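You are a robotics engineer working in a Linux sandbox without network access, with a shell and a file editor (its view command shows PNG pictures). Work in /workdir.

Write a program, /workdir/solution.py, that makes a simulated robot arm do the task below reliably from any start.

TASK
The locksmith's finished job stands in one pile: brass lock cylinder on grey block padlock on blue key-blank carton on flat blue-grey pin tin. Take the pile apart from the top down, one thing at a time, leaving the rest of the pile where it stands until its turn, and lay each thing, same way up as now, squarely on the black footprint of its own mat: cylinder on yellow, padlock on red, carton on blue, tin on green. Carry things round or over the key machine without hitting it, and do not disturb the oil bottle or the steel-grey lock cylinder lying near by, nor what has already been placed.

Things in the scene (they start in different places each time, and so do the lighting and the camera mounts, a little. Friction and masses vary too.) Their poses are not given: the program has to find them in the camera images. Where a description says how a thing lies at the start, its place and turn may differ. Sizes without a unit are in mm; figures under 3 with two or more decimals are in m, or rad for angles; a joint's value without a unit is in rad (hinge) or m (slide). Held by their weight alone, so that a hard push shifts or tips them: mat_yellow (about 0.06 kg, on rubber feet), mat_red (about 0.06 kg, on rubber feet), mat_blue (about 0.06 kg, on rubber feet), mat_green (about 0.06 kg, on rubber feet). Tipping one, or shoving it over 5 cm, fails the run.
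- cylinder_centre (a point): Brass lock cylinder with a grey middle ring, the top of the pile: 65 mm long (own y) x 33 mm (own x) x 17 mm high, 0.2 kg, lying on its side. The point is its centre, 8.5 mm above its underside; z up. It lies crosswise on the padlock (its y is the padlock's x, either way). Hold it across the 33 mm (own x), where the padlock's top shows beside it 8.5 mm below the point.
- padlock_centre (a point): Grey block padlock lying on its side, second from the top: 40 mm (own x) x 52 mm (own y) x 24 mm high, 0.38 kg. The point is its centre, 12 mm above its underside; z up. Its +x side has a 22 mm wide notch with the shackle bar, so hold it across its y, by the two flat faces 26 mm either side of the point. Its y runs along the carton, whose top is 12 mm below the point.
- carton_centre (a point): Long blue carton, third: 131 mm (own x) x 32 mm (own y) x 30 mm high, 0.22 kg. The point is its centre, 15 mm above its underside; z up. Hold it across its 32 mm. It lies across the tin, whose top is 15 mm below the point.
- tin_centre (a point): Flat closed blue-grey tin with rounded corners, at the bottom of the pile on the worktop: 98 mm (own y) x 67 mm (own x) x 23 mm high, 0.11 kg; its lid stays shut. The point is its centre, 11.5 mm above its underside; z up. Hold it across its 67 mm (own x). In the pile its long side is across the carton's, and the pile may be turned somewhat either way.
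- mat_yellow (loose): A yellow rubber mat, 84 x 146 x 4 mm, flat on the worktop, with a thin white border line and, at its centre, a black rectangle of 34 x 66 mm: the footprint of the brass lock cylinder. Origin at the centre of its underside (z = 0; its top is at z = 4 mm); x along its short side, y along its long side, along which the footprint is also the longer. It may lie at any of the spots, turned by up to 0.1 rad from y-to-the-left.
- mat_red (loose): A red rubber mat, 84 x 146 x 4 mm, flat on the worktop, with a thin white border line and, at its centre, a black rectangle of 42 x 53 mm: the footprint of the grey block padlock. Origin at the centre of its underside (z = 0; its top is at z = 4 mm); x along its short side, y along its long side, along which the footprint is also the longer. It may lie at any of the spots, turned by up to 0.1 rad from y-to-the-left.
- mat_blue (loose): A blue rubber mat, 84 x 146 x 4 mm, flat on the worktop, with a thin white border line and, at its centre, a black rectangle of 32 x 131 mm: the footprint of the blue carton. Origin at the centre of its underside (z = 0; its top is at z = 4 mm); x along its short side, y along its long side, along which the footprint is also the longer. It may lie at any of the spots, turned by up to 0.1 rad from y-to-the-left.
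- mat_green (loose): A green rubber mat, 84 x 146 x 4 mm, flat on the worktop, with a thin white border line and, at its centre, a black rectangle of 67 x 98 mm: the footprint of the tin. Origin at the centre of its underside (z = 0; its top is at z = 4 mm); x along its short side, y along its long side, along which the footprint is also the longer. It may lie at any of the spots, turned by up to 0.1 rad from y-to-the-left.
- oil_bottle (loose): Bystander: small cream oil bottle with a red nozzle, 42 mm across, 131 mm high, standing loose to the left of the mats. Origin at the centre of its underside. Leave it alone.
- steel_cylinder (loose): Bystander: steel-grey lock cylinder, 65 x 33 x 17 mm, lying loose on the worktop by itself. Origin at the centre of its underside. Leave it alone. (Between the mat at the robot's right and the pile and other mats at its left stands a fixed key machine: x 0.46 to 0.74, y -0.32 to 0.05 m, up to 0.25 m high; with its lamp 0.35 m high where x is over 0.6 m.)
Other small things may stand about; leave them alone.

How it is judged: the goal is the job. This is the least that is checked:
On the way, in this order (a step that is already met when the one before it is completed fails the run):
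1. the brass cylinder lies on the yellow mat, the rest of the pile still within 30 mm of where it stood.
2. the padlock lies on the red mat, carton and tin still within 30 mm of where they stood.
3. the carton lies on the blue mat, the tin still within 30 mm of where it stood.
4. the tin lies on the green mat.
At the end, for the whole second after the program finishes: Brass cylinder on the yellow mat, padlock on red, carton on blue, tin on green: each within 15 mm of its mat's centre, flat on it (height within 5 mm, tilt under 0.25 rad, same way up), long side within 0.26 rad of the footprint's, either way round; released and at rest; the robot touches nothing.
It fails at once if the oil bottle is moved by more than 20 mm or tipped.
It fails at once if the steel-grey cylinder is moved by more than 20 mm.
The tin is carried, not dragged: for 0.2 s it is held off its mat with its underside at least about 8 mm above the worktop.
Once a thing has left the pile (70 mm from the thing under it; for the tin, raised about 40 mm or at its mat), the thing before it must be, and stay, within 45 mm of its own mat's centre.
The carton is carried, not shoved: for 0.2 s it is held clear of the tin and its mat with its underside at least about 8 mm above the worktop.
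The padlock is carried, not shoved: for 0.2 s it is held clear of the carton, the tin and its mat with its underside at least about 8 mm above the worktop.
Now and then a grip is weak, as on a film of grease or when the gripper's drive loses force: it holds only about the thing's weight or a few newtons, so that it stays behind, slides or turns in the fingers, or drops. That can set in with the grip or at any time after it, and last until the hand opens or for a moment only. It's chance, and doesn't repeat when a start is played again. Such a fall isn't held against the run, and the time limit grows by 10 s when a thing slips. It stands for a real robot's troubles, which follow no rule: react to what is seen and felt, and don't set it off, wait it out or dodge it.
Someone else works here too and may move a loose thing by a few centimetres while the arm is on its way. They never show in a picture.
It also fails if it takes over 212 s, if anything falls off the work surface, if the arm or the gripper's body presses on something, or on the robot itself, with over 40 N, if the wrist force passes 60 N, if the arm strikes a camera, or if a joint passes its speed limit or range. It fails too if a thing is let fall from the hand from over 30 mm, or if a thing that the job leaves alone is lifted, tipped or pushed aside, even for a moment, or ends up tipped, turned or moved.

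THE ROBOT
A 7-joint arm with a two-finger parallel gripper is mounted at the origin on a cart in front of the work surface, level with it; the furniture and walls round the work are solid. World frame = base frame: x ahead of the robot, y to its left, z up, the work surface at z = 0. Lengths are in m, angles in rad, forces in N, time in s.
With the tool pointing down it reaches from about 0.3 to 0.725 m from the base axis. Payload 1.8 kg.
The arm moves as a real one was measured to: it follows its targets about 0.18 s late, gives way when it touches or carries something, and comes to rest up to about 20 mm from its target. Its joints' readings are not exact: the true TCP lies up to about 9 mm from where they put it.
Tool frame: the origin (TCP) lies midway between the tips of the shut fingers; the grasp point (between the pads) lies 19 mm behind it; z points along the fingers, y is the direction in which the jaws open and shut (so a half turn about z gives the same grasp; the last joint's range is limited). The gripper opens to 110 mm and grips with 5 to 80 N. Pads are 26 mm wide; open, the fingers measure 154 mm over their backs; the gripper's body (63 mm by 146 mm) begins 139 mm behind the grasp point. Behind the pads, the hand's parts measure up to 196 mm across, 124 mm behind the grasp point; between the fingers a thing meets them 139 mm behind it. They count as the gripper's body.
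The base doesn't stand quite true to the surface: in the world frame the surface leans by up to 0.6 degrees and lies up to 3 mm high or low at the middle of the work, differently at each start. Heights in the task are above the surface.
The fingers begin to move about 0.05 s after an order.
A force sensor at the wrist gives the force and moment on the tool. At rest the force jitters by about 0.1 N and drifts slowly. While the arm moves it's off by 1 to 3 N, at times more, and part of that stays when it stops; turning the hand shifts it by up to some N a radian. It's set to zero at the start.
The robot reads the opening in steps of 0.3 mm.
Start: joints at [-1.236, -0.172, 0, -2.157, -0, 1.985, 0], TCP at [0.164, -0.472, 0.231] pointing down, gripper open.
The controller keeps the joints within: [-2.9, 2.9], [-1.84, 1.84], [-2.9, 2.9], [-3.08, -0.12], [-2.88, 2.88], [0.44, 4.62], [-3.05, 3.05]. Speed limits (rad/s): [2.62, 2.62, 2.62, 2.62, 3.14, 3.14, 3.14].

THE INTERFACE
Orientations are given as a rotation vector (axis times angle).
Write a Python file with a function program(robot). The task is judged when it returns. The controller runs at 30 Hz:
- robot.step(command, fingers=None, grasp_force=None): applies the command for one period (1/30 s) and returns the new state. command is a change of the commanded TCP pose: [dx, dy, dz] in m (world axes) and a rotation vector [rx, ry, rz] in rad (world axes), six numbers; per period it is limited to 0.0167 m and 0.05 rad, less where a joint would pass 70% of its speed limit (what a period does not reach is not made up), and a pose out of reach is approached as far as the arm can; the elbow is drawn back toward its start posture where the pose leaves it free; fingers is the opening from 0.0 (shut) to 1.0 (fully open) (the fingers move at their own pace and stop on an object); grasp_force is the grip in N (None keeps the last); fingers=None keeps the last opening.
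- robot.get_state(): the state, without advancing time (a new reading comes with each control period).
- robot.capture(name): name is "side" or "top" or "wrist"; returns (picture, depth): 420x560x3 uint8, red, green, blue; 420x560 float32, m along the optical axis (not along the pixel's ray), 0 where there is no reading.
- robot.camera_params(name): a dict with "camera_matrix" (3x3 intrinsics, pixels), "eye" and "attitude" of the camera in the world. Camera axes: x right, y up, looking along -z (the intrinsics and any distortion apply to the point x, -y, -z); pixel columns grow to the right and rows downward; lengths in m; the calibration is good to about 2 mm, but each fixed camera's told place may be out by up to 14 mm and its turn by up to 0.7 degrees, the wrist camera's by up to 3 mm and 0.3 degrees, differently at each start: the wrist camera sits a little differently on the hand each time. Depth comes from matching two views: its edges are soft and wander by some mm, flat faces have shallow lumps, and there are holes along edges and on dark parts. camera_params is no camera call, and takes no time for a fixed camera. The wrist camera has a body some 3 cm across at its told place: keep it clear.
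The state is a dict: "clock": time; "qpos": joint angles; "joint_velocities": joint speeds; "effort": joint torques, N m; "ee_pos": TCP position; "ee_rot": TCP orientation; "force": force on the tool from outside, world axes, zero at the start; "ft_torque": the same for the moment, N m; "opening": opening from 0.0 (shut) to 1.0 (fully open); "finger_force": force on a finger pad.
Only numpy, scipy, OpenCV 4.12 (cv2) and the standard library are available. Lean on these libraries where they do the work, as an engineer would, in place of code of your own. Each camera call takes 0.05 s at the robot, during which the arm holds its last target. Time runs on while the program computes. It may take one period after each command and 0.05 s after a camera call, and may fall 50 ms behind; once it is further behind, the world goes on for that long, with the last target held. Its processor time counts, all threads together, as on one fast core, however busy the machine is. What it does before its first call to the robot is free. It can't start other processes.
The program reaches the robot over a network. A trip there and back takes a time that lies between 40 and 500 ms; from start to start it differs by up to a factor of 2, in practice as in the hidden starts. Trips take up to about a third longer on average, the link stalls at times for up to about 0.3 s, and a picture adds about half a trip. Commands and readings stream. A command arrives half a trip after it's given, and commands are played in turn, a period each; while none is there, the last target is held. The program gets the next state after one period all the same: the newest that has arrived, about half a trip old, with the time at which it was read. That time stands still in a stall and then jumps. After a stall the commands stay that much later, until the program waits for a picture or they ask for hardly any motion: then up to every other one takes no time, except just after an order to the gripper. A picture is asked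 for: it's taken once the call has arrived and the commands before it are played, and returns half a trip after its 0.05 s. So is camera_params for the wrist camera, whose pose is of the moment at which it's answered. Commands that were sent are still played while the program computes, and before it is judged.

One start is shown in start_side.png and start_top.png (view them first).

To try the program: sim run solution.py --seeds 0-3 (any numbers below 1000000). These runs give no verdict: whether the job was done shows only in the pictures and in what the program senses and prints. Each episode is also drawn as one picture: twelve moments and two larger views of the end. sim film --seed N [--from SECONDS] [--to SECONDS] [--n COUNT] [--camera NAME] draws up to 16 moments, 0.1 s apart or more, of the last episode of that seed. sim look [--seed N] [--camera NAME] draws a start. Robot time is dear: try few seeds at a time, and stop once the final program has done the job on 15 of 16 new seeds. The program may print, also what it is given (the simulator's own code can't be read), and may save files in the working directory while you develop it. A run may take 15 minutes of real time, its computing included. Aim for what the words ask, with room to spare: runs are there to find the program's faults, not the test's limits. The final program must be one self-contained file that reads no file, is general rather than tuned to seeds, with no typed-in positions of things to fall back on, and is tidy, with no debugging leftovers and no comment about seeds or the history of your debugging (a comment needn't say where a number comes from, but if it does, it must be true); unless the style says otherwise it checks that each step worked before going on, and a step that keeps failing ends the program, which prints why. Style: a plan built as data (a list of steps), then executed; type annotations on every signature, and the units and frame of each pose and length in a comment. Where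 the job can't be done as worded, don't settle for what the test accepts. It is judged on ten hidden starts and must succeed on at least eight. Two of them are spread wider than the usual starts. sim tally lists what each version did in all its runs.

View /workdir/start_side.png

View /workdir/start_top.png

```bash
cd /workdir; ls -la; sim --help; sim run --help; sim film --help; sim look --help; nproc; python3 -V
```

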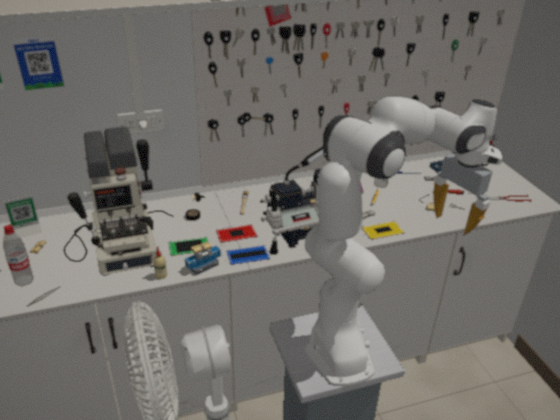

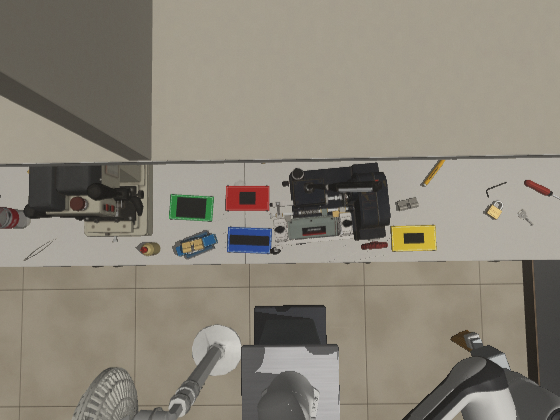

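```text
total 656
drwxr-xr-x  3 agent agent   4096 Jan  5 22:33 .
drwxr-xr-x 23 root  root    4096 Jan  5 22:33 ..
drwxr-xr-x  2 agent agent   4096 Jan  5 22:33 pics
-rw-r--r--  1 agent agent 366185 Jan  1  1970 start_side.png
-rw-r--r--  1 agent agent 290327 Jan  1  1970 start_top.png
usage: sim [-h] {run,look,film,tally} ...

positional arguments:
  {run,look,film,tally}

options:
  -h, --help            show this help message and exit
usage: sim run [-h] [--seeds SEEDS] [--film] program

positional arguments:
  program

options:
  -h, --help     show this help message and exit
  --seeds SEEDS
  --film
usage: sim film [-h] [--seed SEED] [--from START] [--to STOP] [--n N]
                [--camera CAMERA]

options:
  -h, --help       show this help message and exit
  --seed SEED
  --from START
  --to STOP
  --n N
  --camera CAMERA
usage: sim look [-h] [--seed SEED] [--camera CAMERA]

options:
  -h, --help       show this help message and exit
  --seed SEED
  --camera CAMERA
4
Python 3.13.15
```

```bash
cd /workdir; for s in 1 2 3 4 5 6 7 8; do sim look --seed $s --camera top; done; sim look --seed 1 --camera wrist; ls pics; python3 -c "import cv2,scipy,numpy;print(cv2.__version__,scipy.__version__,numpy.__version__)"; python3 -c "import matplotlib"; sim tally
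```

```text
picture: /workdir/pics/look_1.png
picture: /workdir/pics/look_2.png
picture: /workdir/pics/look_3.png
picture: /workdir/pics/look_4.png
picture: /workdir/pics/look_5.png
picture: /workdir/pics/look_6.png
picture: /workdir/pics/look_7.png
picture: /workdir/pics/look_8.png
picture: /workdir/pics/look_9.png
look_1.png
look_2.png
look_3.png
look_4.png
look_5.png
look_6.png
look_7.png
look_8.png
look_9.png
4.12.0 1.16.1 2.3.5
no runs yet
Traceback (most recent call last):
  File "<string>", line 1, in <module>
    import matplotlib
ModuleNotFoundError: No module named 'matplotlib'
```

```bash
cd /workdir; python3 -c "
import cv2,numpy as np
ims=[cv2.imread(f'pics/look_{i}.png') for i in range(1,9)]
print(ims[0].shape)
c=[cv2.resize(i[140:290,90:490],None,fx=2.2,fy=2.2,interpolation=cv2.INTER_CUBIC) for i in ims]
cv2.imwrite('m.png',np.vstack([np.hstack(c[i:i+2]) for i in range(0,8,2)]))"
```

View /workdir/m.png

View /workdir/pics/look_9.png

```text
(420, 560, 3)
```

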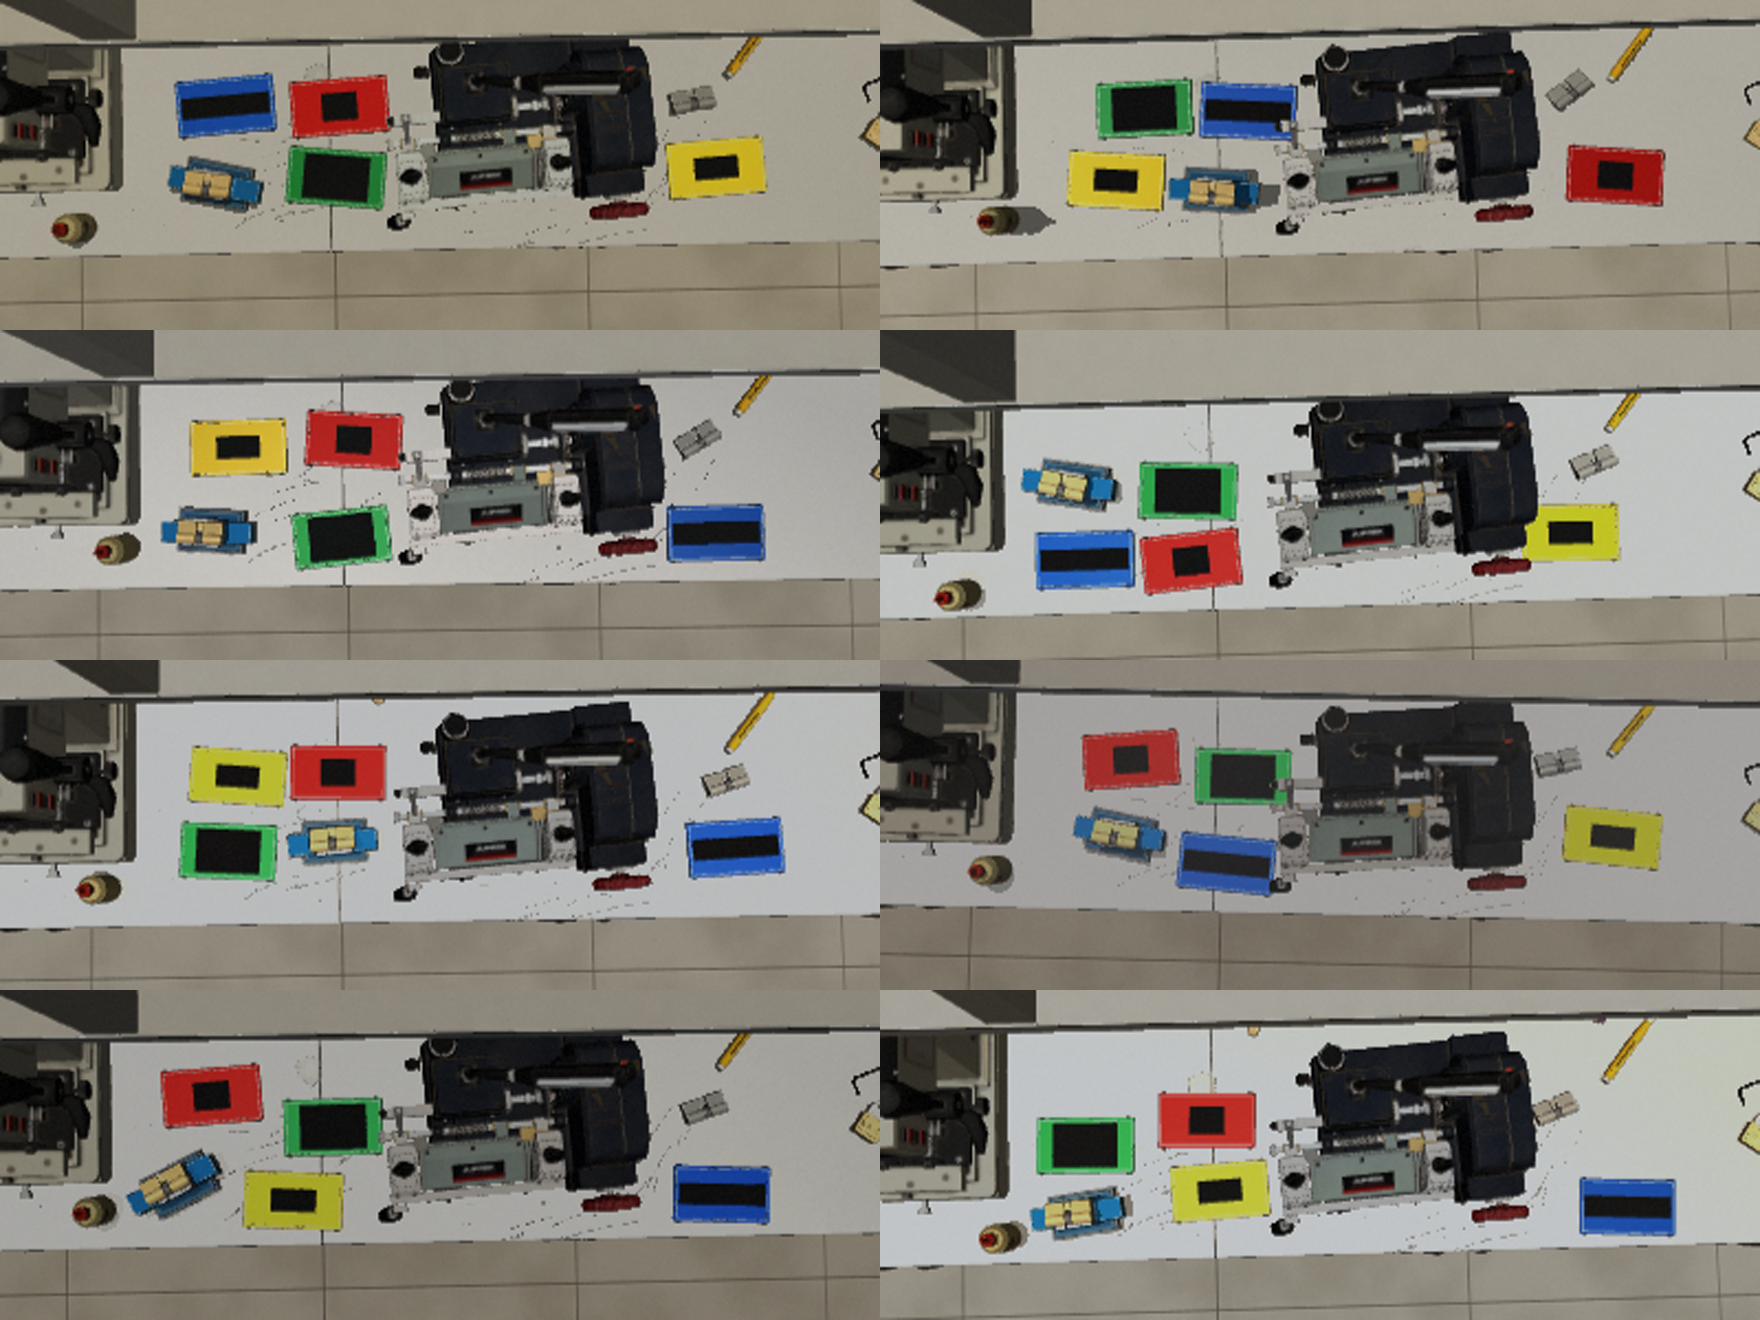

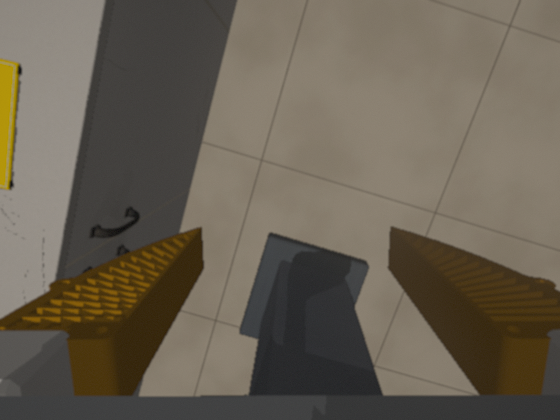

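```bash
cd /workdir; mkdir -p d; cat > e0.py <<'E'
import numpy as np, pickle, time
def program(robot):
    s=robot.get_state(); print(s)
    o={'s':s}
    for n in ('top','side','wrist'):
        o[n]=(robot.capture(n),robot.camera_params(n)); print(n,o[n][1],robot.get_state()['clock'])
    for i in range(10): print(robot.step(np.zeros(6))['clock'])
    pickle.dump(o,open('d/e0.pkl','wb'))
E
sim run e0.py --seeds 2; ls d
```

```text
seed 2: ran (2.55 s)
  peaks (forces smoothed over 0.04 s; joint_speed as a share of its limit): {'wrist_N': 0.07, 'joint_speed': 0.0}
  printed:
    {'clock': 0.0, 'qpos': array([-1.23598689e+00, -1.69036130e-01,  4.36317255e-06, -2.15713432e+00,
           -2.53317979e-06,  1.98515114e+00,  7.37363564e-07]), 'joint_velocities': array([ 0.00069631,  0.0002577 ,  0.00054977, -0.00051957,  0.00057734,
            0.00021326,  0.00016143]), 'effort': array([ -0.12566856, -27.24197662,  -0.31206957,  25.46874689,
             0.75788821,   2.72822038,   0.032232  ]), 'ee_pos': array([ 0.16417106, -0.47187725,  0.22960443]), 'ee_rot': array([-2.5591448 ,  1.81924653,  0.00377375]), 'force': array([0., 0., 0.]), 'ft_torque': array([ 0.00134385,  0.00701098, -0.00381844]), 'finger_force': 0.0, 'opening': 1.000180995475113}
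    top {'camera_matrix': array([[421.92274697,   0.        , 282.48679225],
           [  0.        , 421.92274697, 212.3554085 ],
           [  0.        ,   0.        ,   1.        ]]), 'eye': array([4.99011036e-01, 1.20706455e-03, 1.42155955e+00]), 'attitude': array([ 0.05219593, -0.03222471, -1.60139307])} 0.175
    side {'camera_matrix': array([[572.31403336,   0.        , 274.24440178],
           [  0.        , 572.31403336, 224.66319693],
           [  0.        ,   0.        ,   1.        ]]), 'eye': array([-1.0813934 ,  0.55344661,  1.28059951]), 'attitude': array([ 0.69027302, -0.89511612, -1.73454024])} 0.4167
    wrist {'camera_matrix': array([[388.08892695,   0.        , 284.79746983],
           [  0.        , 388.08892695, 208.79964788],
           [  0.        ,   0.        ,   1.        ]]), 'eye': array([ 0.19488091, -0.53528642,  0.45113824]), 'attitude': array([-0.0508094 ,  0.30134161, -2.79228442])} 0.7833
    0.8167
    0.8333
    0.8833
    0.9167
    0.95
    0.975
    1.0167
    1.05
    1.0833
    1.1167
seed 2 drawn, picture: /workdir/pics/film_1_2.png
1 run
e0.pkl
```

```bash
cd /workdir; cat > a0.py <<'E'
import numpy as np,pickle,cv2
from scipy.spatial.transform import Rotation as R
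np.set_printoptions(precision=4,suppress=True,linewidth=220)
o=pickle.load(open('d/e0.pkl','rb'))
s=o['s'];Rt=R.from_rotvec(s['ee_rot']).as_matrix();print(Rt)
p=o['wrist'][1];print(Rt.T@(p['eye']-s['ee_pos']));print(Rt.T@R.from_rotvec(p['attitude']).as_matrix())
def cloud(n):
    (im,d),p=o[n];K=p['camera_matrix'];v,u=np.mgrid[:420,:560]
    P=np.stack([(u-K[0,2])/K[0,0]*d,-(v-K[1,2])/K[1,1]*d,-d],-1)@R.from_rotvec(p['attitude']).as_matrix().T+p['eye']
    return P[d>0],im[d>0]
out=[]
for n in('top','side'):
    P,C=cloud(n)
    H=np.full((26,46),-1.)
    i=((0.9-P[:,0])/.025).astype(int);j=((0.7-P[:,1])/.03).astype(int);m=(i>=0)&(i<26)&(j>=0)&(j<46)&(P[:,2]<.9)&(P[:,0]<.9)&(P[:,1]<.7)
    np.maximum.at(H,(i[m],j[m]),P[m,2]);print('    ',' '.join('%3d'%(70-3*k-1.5) for k in range(46)))
    for k,r in enumerate(H):print('%.2f'%(0.9-.025*k-.0125),' '.join('%3d'%(x*100) if x>-.1 else '  .' for x in r))
ims=[]
for n in('top','side','wrist'):
    (im,d),p=o[n]; lo,hi={'top':(1.05,1.5),'side':(1.5,3),'wrist':(0,.6)}[n]
    ims.append(np.vstack([im[...,::-1],cv2.applyColorMap(np.uint8(np.clip((d-lo)/(hi-lo),0,1)*255),cv2.COLORMAP_TURBO)]))
cv2.imwrite('m.png',np.hstack(ims))
P,C=cloud('wrist');T=(P-s['ee_pos'])@Rt
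for z in np.arange(-.14,.01,.01):
    m=(abs(T[:,2]-z)<.004)&(abs(T[:,0])<.05)&(T[:,1]>0)&(T[:,1]<.12)
    if m.any():print(round(z,2),np.percentile(T[m],[2,98],axis=0).T[:2].ravel())
E
python3 a0.py
```

View /workdir/m.png

```text
[[ 0.3286 -0.9445 -0.001 ]
 [-0.9445 -0.3286  0.0028]
 [-0.0029  0.     -1.    ]]
[ 0.0693 -0.0082 -0.2217]
[[-0.0002  0.9776  0.2105]
 [ 1.      0.0002  0.0001]
 [ 0.0001  0.2105 -0.9776]]
      68  65  62  59  56  53  50  47  44  41  38  35  32  29  26  23  20  17  14  11   8   5   2   0  -3  -6  -9 -12 -15 -18 -21 -24 -27 -30 -33 -36 -39 -42 -45 -48 -51 -54 -57 -60 -63 -66
0.89   .   .   .   .   .   .   .   .   .   .   .   .   .   .   .   .   .   .   .   .   .   .   .   .   .   .   .   .   .   .   .   .   .   .   .   .   .   .   .   .   .   .   .   .   .   .
0.86   .   .   .   .   .   .   .   .   .   .   .   .   .   .   .   .   .   .   .   .   .   .   .   .   .   .   .   .   .   .   .   .   .   .   .   .   .   .   .   .   .   .   .   .   .   .
0.84   .   .   .   .   .   .   .   .   .   .   .   .   .   .   .   .   .   .   .   .   .   .   .   .   .   .   .   .   .   .   .   .   .   .   .   .   .   .   .   .   .   .   .   .   .   .
0.81   .   .   .   .   .   .   .   .   .   .   .   .   .   .   .   .   .  89  87  87  87  87  87  87  87  87  87  87  87  87  87  87  87  87  87  87   .   .   .   .   .   .   .   .   .   .
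0.79   .   .   .   .   .   .   .   .   .   .   .   .   .   .   .   .   .  89  88  88  87  87  87  87  87  87  87  87  87  87  87  87  87  87  87  87   .   .   .   .   .   .   .   .   .   .
0.76   .   .   .   .   .   .   .   .   3   1   .   2   3   3   0   5   5  89  88  87  87  87  87  87  87  87  87  87  87  87  87  87  87  87  87  87   2   .   .   .   3   2   0   0   .   .
0.74   .   .   .   .   .   .   .  15  14   4   6  13  18   3   3   3  20  89  88  87  87  87  87  87  87  87  87  87  87  87  87  87  87  87  87  87  16  10   3   4   4   3   4  15  14   3
0.71   .   .   .   .   .   .  18  30  10   2  88   2  23   2   1   2  21  89  87  87  87  87  87  87  87  87  87  87  87  87  87  87  87  87  87  87   1   1   2   2   1   1   0  17   1   0
0.69   .   .  42  45  47  44  45  46  46   2  88  89  89  35  45  36   2  89  87  87  87  87  87  87  87  87  87  87  87  87  87  87  87  87  87  87   2   2   2  44   1   1   1   0   1   1
0.66   .   .  42  52  55  45  51  54  42   2  88  88  89  89  89  54   2  89  87  87  87  87  87  87  87  87  87  87  87  87  87  87  87  87  87  87   2   2   1  46   0  55  52   0   1   1
0.64  33  38  42  43  43  43  43  45  75  76  88  88  88  88  89  89  69  89  88  88  87  87  87  87  87  87  87  87  87  87  87  87  87  87  87  87   2  73  72   0   1   1   1   1   0   1
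0.61  33  38  42  43  43  42  41  44  46  83  88  88  88  88  88  89  89  89  87  88  87  87  87  87  87  87  87  87  87  87  87  87  87  87  87  87  82   1   1   1   1   1   1   0   0   1
0.59  33  38  42  43  43  38  38  35  12   2   2   2   2   2   2   2   1   1   1   1   1   9  15  14  11  12  12  14  16  16  21  21  21  19   4   1   1   1   1   1   1   0   1   1   0   2
0.56   5   9  13  15  15  17  17  14  10   2   2   2   2   2   2   3   5   5   5   4   2  14  19  16  13  13  13  13  24  24  21  21  21  19   5   1   1   1   1   1   1   0   1   0   1   1
0.54   4   9  13  13  14  14  13  14   9   2   2   2   2   2   2   3   7  10  10  10   6  14  24  17  13  13  12  12  23  23  20  20  18  17   5   1   1   1   1   1   1   0   0   1   1   0
0.51   2   2   2   3   6   3   7  11  10   2   2   2   2   2   2   4   7  11  11  10   6  13  17  16  11  11  11  11  14  15  11  12  12  11   2   1   1   1   1   1   1   0   0   1   0   0
0.49   2   1   2   2   2   2   6  12   9   2   2   2   2   1   1   2   2   2   3   3   2   9  12  10   7   3   2   1   2   2   9  13  13  10   2   1   1   1   1   1   1   1   0   1   0   1
0.46   2   2   2   2   1   1   3   4   1   2   2   1   2   2   1   1   1   1   1   2   1   9   9   1   1   1   1   1   1   1   1   9   8   5   1   1   0   1   1   1   1   1   1   0   1   1
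0.44   2   1   1   1   1   2   1   1   1   1   1   1   2   1   1   1   1   1   1   1   1   1   1   1   1   1   1   1   1   1   1   1   1   1   0   1   1   1   1   0   0   0   0   0   1   0
0.41   .   .   .   .   .   .   .   .   .   .   .   .   .   .   .   .   .   .   .   .   .   .   .   .   .   .   .   .   .   .   .   .   .   .   .   .   .   .   .   .   .   .   .   .   .   .
0.39   .   .   .   .   .   .   .   .   .   .   .   .   .   .   .   .   .   .   .   .   .   .   .   .   .   .   .   .   .   .   .   .   .   .   .   .   .   .   .   .   .   .   .   .   .   .
0.36   .   .   .   .   .   .   .   .   .   .   .   .   .   .   .   .   .   .   .   .   .   .   .   .   .   .   .   .   .   .   .   .   .   .   .   .   .   .   .   .   .   .   .   .   .   .
0.34   .   .   .   .   .   .   .   .   .   .   .   .   .   .   .   .   .   .   .   .   .   .   .   .   .   .   .   .   .   .   .   .   .   .   .   .   .   .   .   .   .   .   .   .   .   .
0.31   .   .   .   .   .   .   .   .   .   .   .   .   .   .   .   .   .   .   .   .   .   .   .   .   .   .   .   .   .   .   .   .   .   .   .   .   .   .   .   .   .   .   .   .   .   .
0.29   .   .   .   .   .   .   .   .   .   .   .   .   .   .   .   .   .   .   .   .   .   .   .   .   .   .   .   .   .   .   .   .   .   .   .   .   .   .   .   .   .   .   .   .   .   .
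0.26   .   .   .   .   .   .   .   .   .   .   .   .   .   .   .   .   .   .   .   .   .   .   .   .   .   .   .   .   .   .   .   .   .  61  63  63  62  49  46   .   .   .   .   .   .   .
      68  65  62  59  56  53  50  47  44  41  38  35  32  29  26  23  20  17  14  11   8   5   2   0  -3  -6  -9 -12 -15 -18 -21 -24 -27 -30 -33 -36 -39 -42 -45 -48 -51 -54 -57 -60 -63 -66
0.89  88  88  88  88  88  88  88   7  34  11   2   1   1   1   2   4   1   1  77   2   1   1   0   1   2   .   .   .   5   4   3   9  10   .   .   .   .   .   .   0  39  39   .   .   .  14
0.86  88  88  88  88  88  87  88  88  79   2  79   2   1   1   1   1   1   1  78   2   1   1   1   3   3   .   .   .   6   .   .  21  11   .   .   .   .   .   .   2   0  41   .   .   1   2
0.84  88  88  88  88  88  87  88  88  88  88  88   2   2   2   1   1   1   1  78   1   1   1   2   4   5   .   .   .   6   .   .  13   .   .   .   .  77   .  78   2  42   .   .   1   3   1
0.81  88  88  88  88  88  88  88  88  88  88  88  88  87   2   2   1   1   1  79   1   1   1   4   6   9   .   .   .   .   .  13  13   .   .   .  78  78  78   3  42  43   1   3   2   1   1
0.79  88  88  88  88  88  87  88  88  88  88  87  88  88  87   1   0   0   0   1   2   1   2   6   7  11   .   .   .   .   .  15   .   .   .   .  79   .  79   0   1   3   3   4  19   1   0
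0.76  88  88  88  88  88  87  88  88  88  88  87  88  87  87  88  87  87   0   0   2   2   2   8  12  12   .   .   .   .   .  17   .   .   .  80  79  80   5  45  45   5   6   1  20   0   0
0.74  88  88  88  88  88  87  88  87  88  88  87  87  87  87  88  87  87  81   1   2   1   1   9  14   .   .   .   .   .  29  19   .   .   .  80  81  81  45  46   1   0   8   1   1   0  21
0.71  88  88  88  88  88  88  88  88  88  88  87  87  87  87  87  87  88  82  87  87  87   2  12  15   .  17   .   .   .  20   .   .   .   .  81  82   4  46   1   0  11   1   0   0   0   0
0.69  88  88  88  87  88  88  88  88  87  88  87  87  87  87  87  87  88   1  88  87  87  87  87  18  18  18  16  27  18  32   .   .   .  82  82  82   6  48  47   0   0   0   0  25   0   0
0.66  88  88  88  87  87  88  88  88  87  87  87  87  87  87  87  87  89  88  87  87  87  87  87  84  19  19  17  84  30  30  84   .   .  83  84  83   3   1   1   0   0   0   0   0   0   0
0.64  88  88  88  87  87  88  88  88  87  87  87  87  87  87  87  87  89  87  87  87  87  87  87  87  87  87  85  85  85  85  85  84  84  84  84   2   2  50   0  14   0   0   0   0   0   2
0.61  88  88  88  87  87  88  88  88  87  87  87  87  87  87  87  87  89  89  87  87  87  87  87  87  87  87  87  87  86  86  86  85  85  85  15  50  51  51   0   0   0   0   0   0   1   1
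0.59  87  87  88  87  87  87  87  87   2  86  87  86   2  86   2  87  89  87   .   3  86  19  21  17  86  87  12  27  35   .  86  86  85  14   4   1  52   2   0   0   0   0   0   0   1   .
0.56  32  12  33  33  34  32  34   9   3   2   2   2   2   2   1   5   8   8   8   5   3  21  21  13  13  12  12  38   .   .   .   .   .   .   6  53   2   1  19   0   0   0   0   0   2   .
0.54   2   9  14  13  14  13  12  10   3   2   2   2   2   2   2   6   9   9   9   5   2  21  20  13  13  13  15   .   .   .   .   .   .  16  54   2  22   1  34   0   0   0   0   0   1  14
0.51   2   3   7   8   9   9  11  10   2   2   2   2   2   1   2   3   5   9  10   5   2  16  16  12  12  11  12  41   .   .   .   .   1  55  55   2   1  35   1   1  35   0   0   1  15  46
0.49   2   2   3   1   1   1  10  11   3   2   2   1   2   2   2   1   1   2   2   0   4  11  13  11  11  12  33   .   .   .   .   .  19  10  56   1   1  36   1   1   0   0   0   1  18  51
0.46   2   2   2   1   2   2   5   8   2   1   1   1   2   1   2   1   1   1   1   1   5   7   1   1   6  10  44  -8   .   .   .  24  12  57   0   1   1   1   1  37   0   0   0  20  10  17
0.44   1   2   2   1   1   1   1   1   1   1   2   1   1   1   2   1   1   1   1   1   0   0   1   1   9   0  36  -7   .   .   .  27  12  58   0   0   0   0   0   0   0   0   0  22  20   0
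0.41   .   .   .   .   0   0  -4   .   .   .   0   .   0   0   0   .   .   .   .   .   .   .   .  11   8  45  -4   .   .   .   .  24  59  60  30   .   .   .   .   .   .   .  22  23   .   1
0.39   .   .   .   .   .   .  -3   .   .   .   .   .   .   .   .   .   .   .   .   .   .   .   .  12   .  46   .   .   .   .  27  16  61   .  30   .   .   .   .   .   .  23  17  23   .  13
0.36   .   .   .   .   .   0   .   .   .   .   .   .   .   .   .   .   .   .   .   .   .   .   .  15  49   .   .   .   .  29  26   .  62   .   .   .  43   .   .   .   .  26  25   .  16  16
0.34   .   .   .   .   .   .   1   .   .   .   .   .   .   .   .   .   .   .   .   .   .   .  15  17   .  -9   .   .   .  27   .  63   .  34   .   .   .   .   .   .  27  28   .   8  18  34
0.31   .   .   .   .   .   4   2   .   .   .   .   .   .   .   .   .   .   .   .   .   .   .   .   .  51   .   .   .   .  32  64  64   .   .   .  47   .   .   .  26  30  29   .  19  19  36
0.29   .   .   .   .   .   6   .  -9   .   .   .   .   .   .   .   .   .   .   .   .   .   .  19   .  45   .   .   .  30   .  65  -6  39   .   .  61   .  36  32  27  32   .  19   .  38   .
0.26   .   .  -7   .   .   7   .  -6   .   .   .   .   .   .   .   .   .   .   .   .   .   .  21  54  -1   .   .   .  37  -6  67   .  50   .   .  61   .  44  44  34  32  15  23  39  40   .
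-0.14 [0.0024 0.0083 0.003  0.0586]
-0.13 [-0.0048  0.004   0.0214  0.0682]
-0.12 [-0.0086  0.0107  0.0551  0.0693]
-0.11 [-0.0137  0.0104  0.0549  0.0771]
-0.1 [-0.0141  0.0108  0.0551  0.0849]
-0.09 [-0.0145  0.0108  0.0552  0.0908]
-0.08 [-0.0148  0.0106  0.0552  0.0918]
-0.07 [-0.0149  0.0104  0.0551  0.0893]
-0.06 [-0.0181  0.0108  0.0552  0.0884]
-0.05 [-0.0145  0.0107  0.0547  0.085 ]
-0.04 [-0.0155  0.0101  0.0548  0.0821]
-0.03 [-0.024   0.0102  0.0553  0.0757]
-0.02 [-0.0166  0.0102  0.0554  0.0744]
-0.01 [-0.016   0.0102  0.055   0.0731]
0.0 [-0.0348  0.0091  0.0561  0.0832]
0.01 [-0.0252  0.0033  0.059   0.0865]
```

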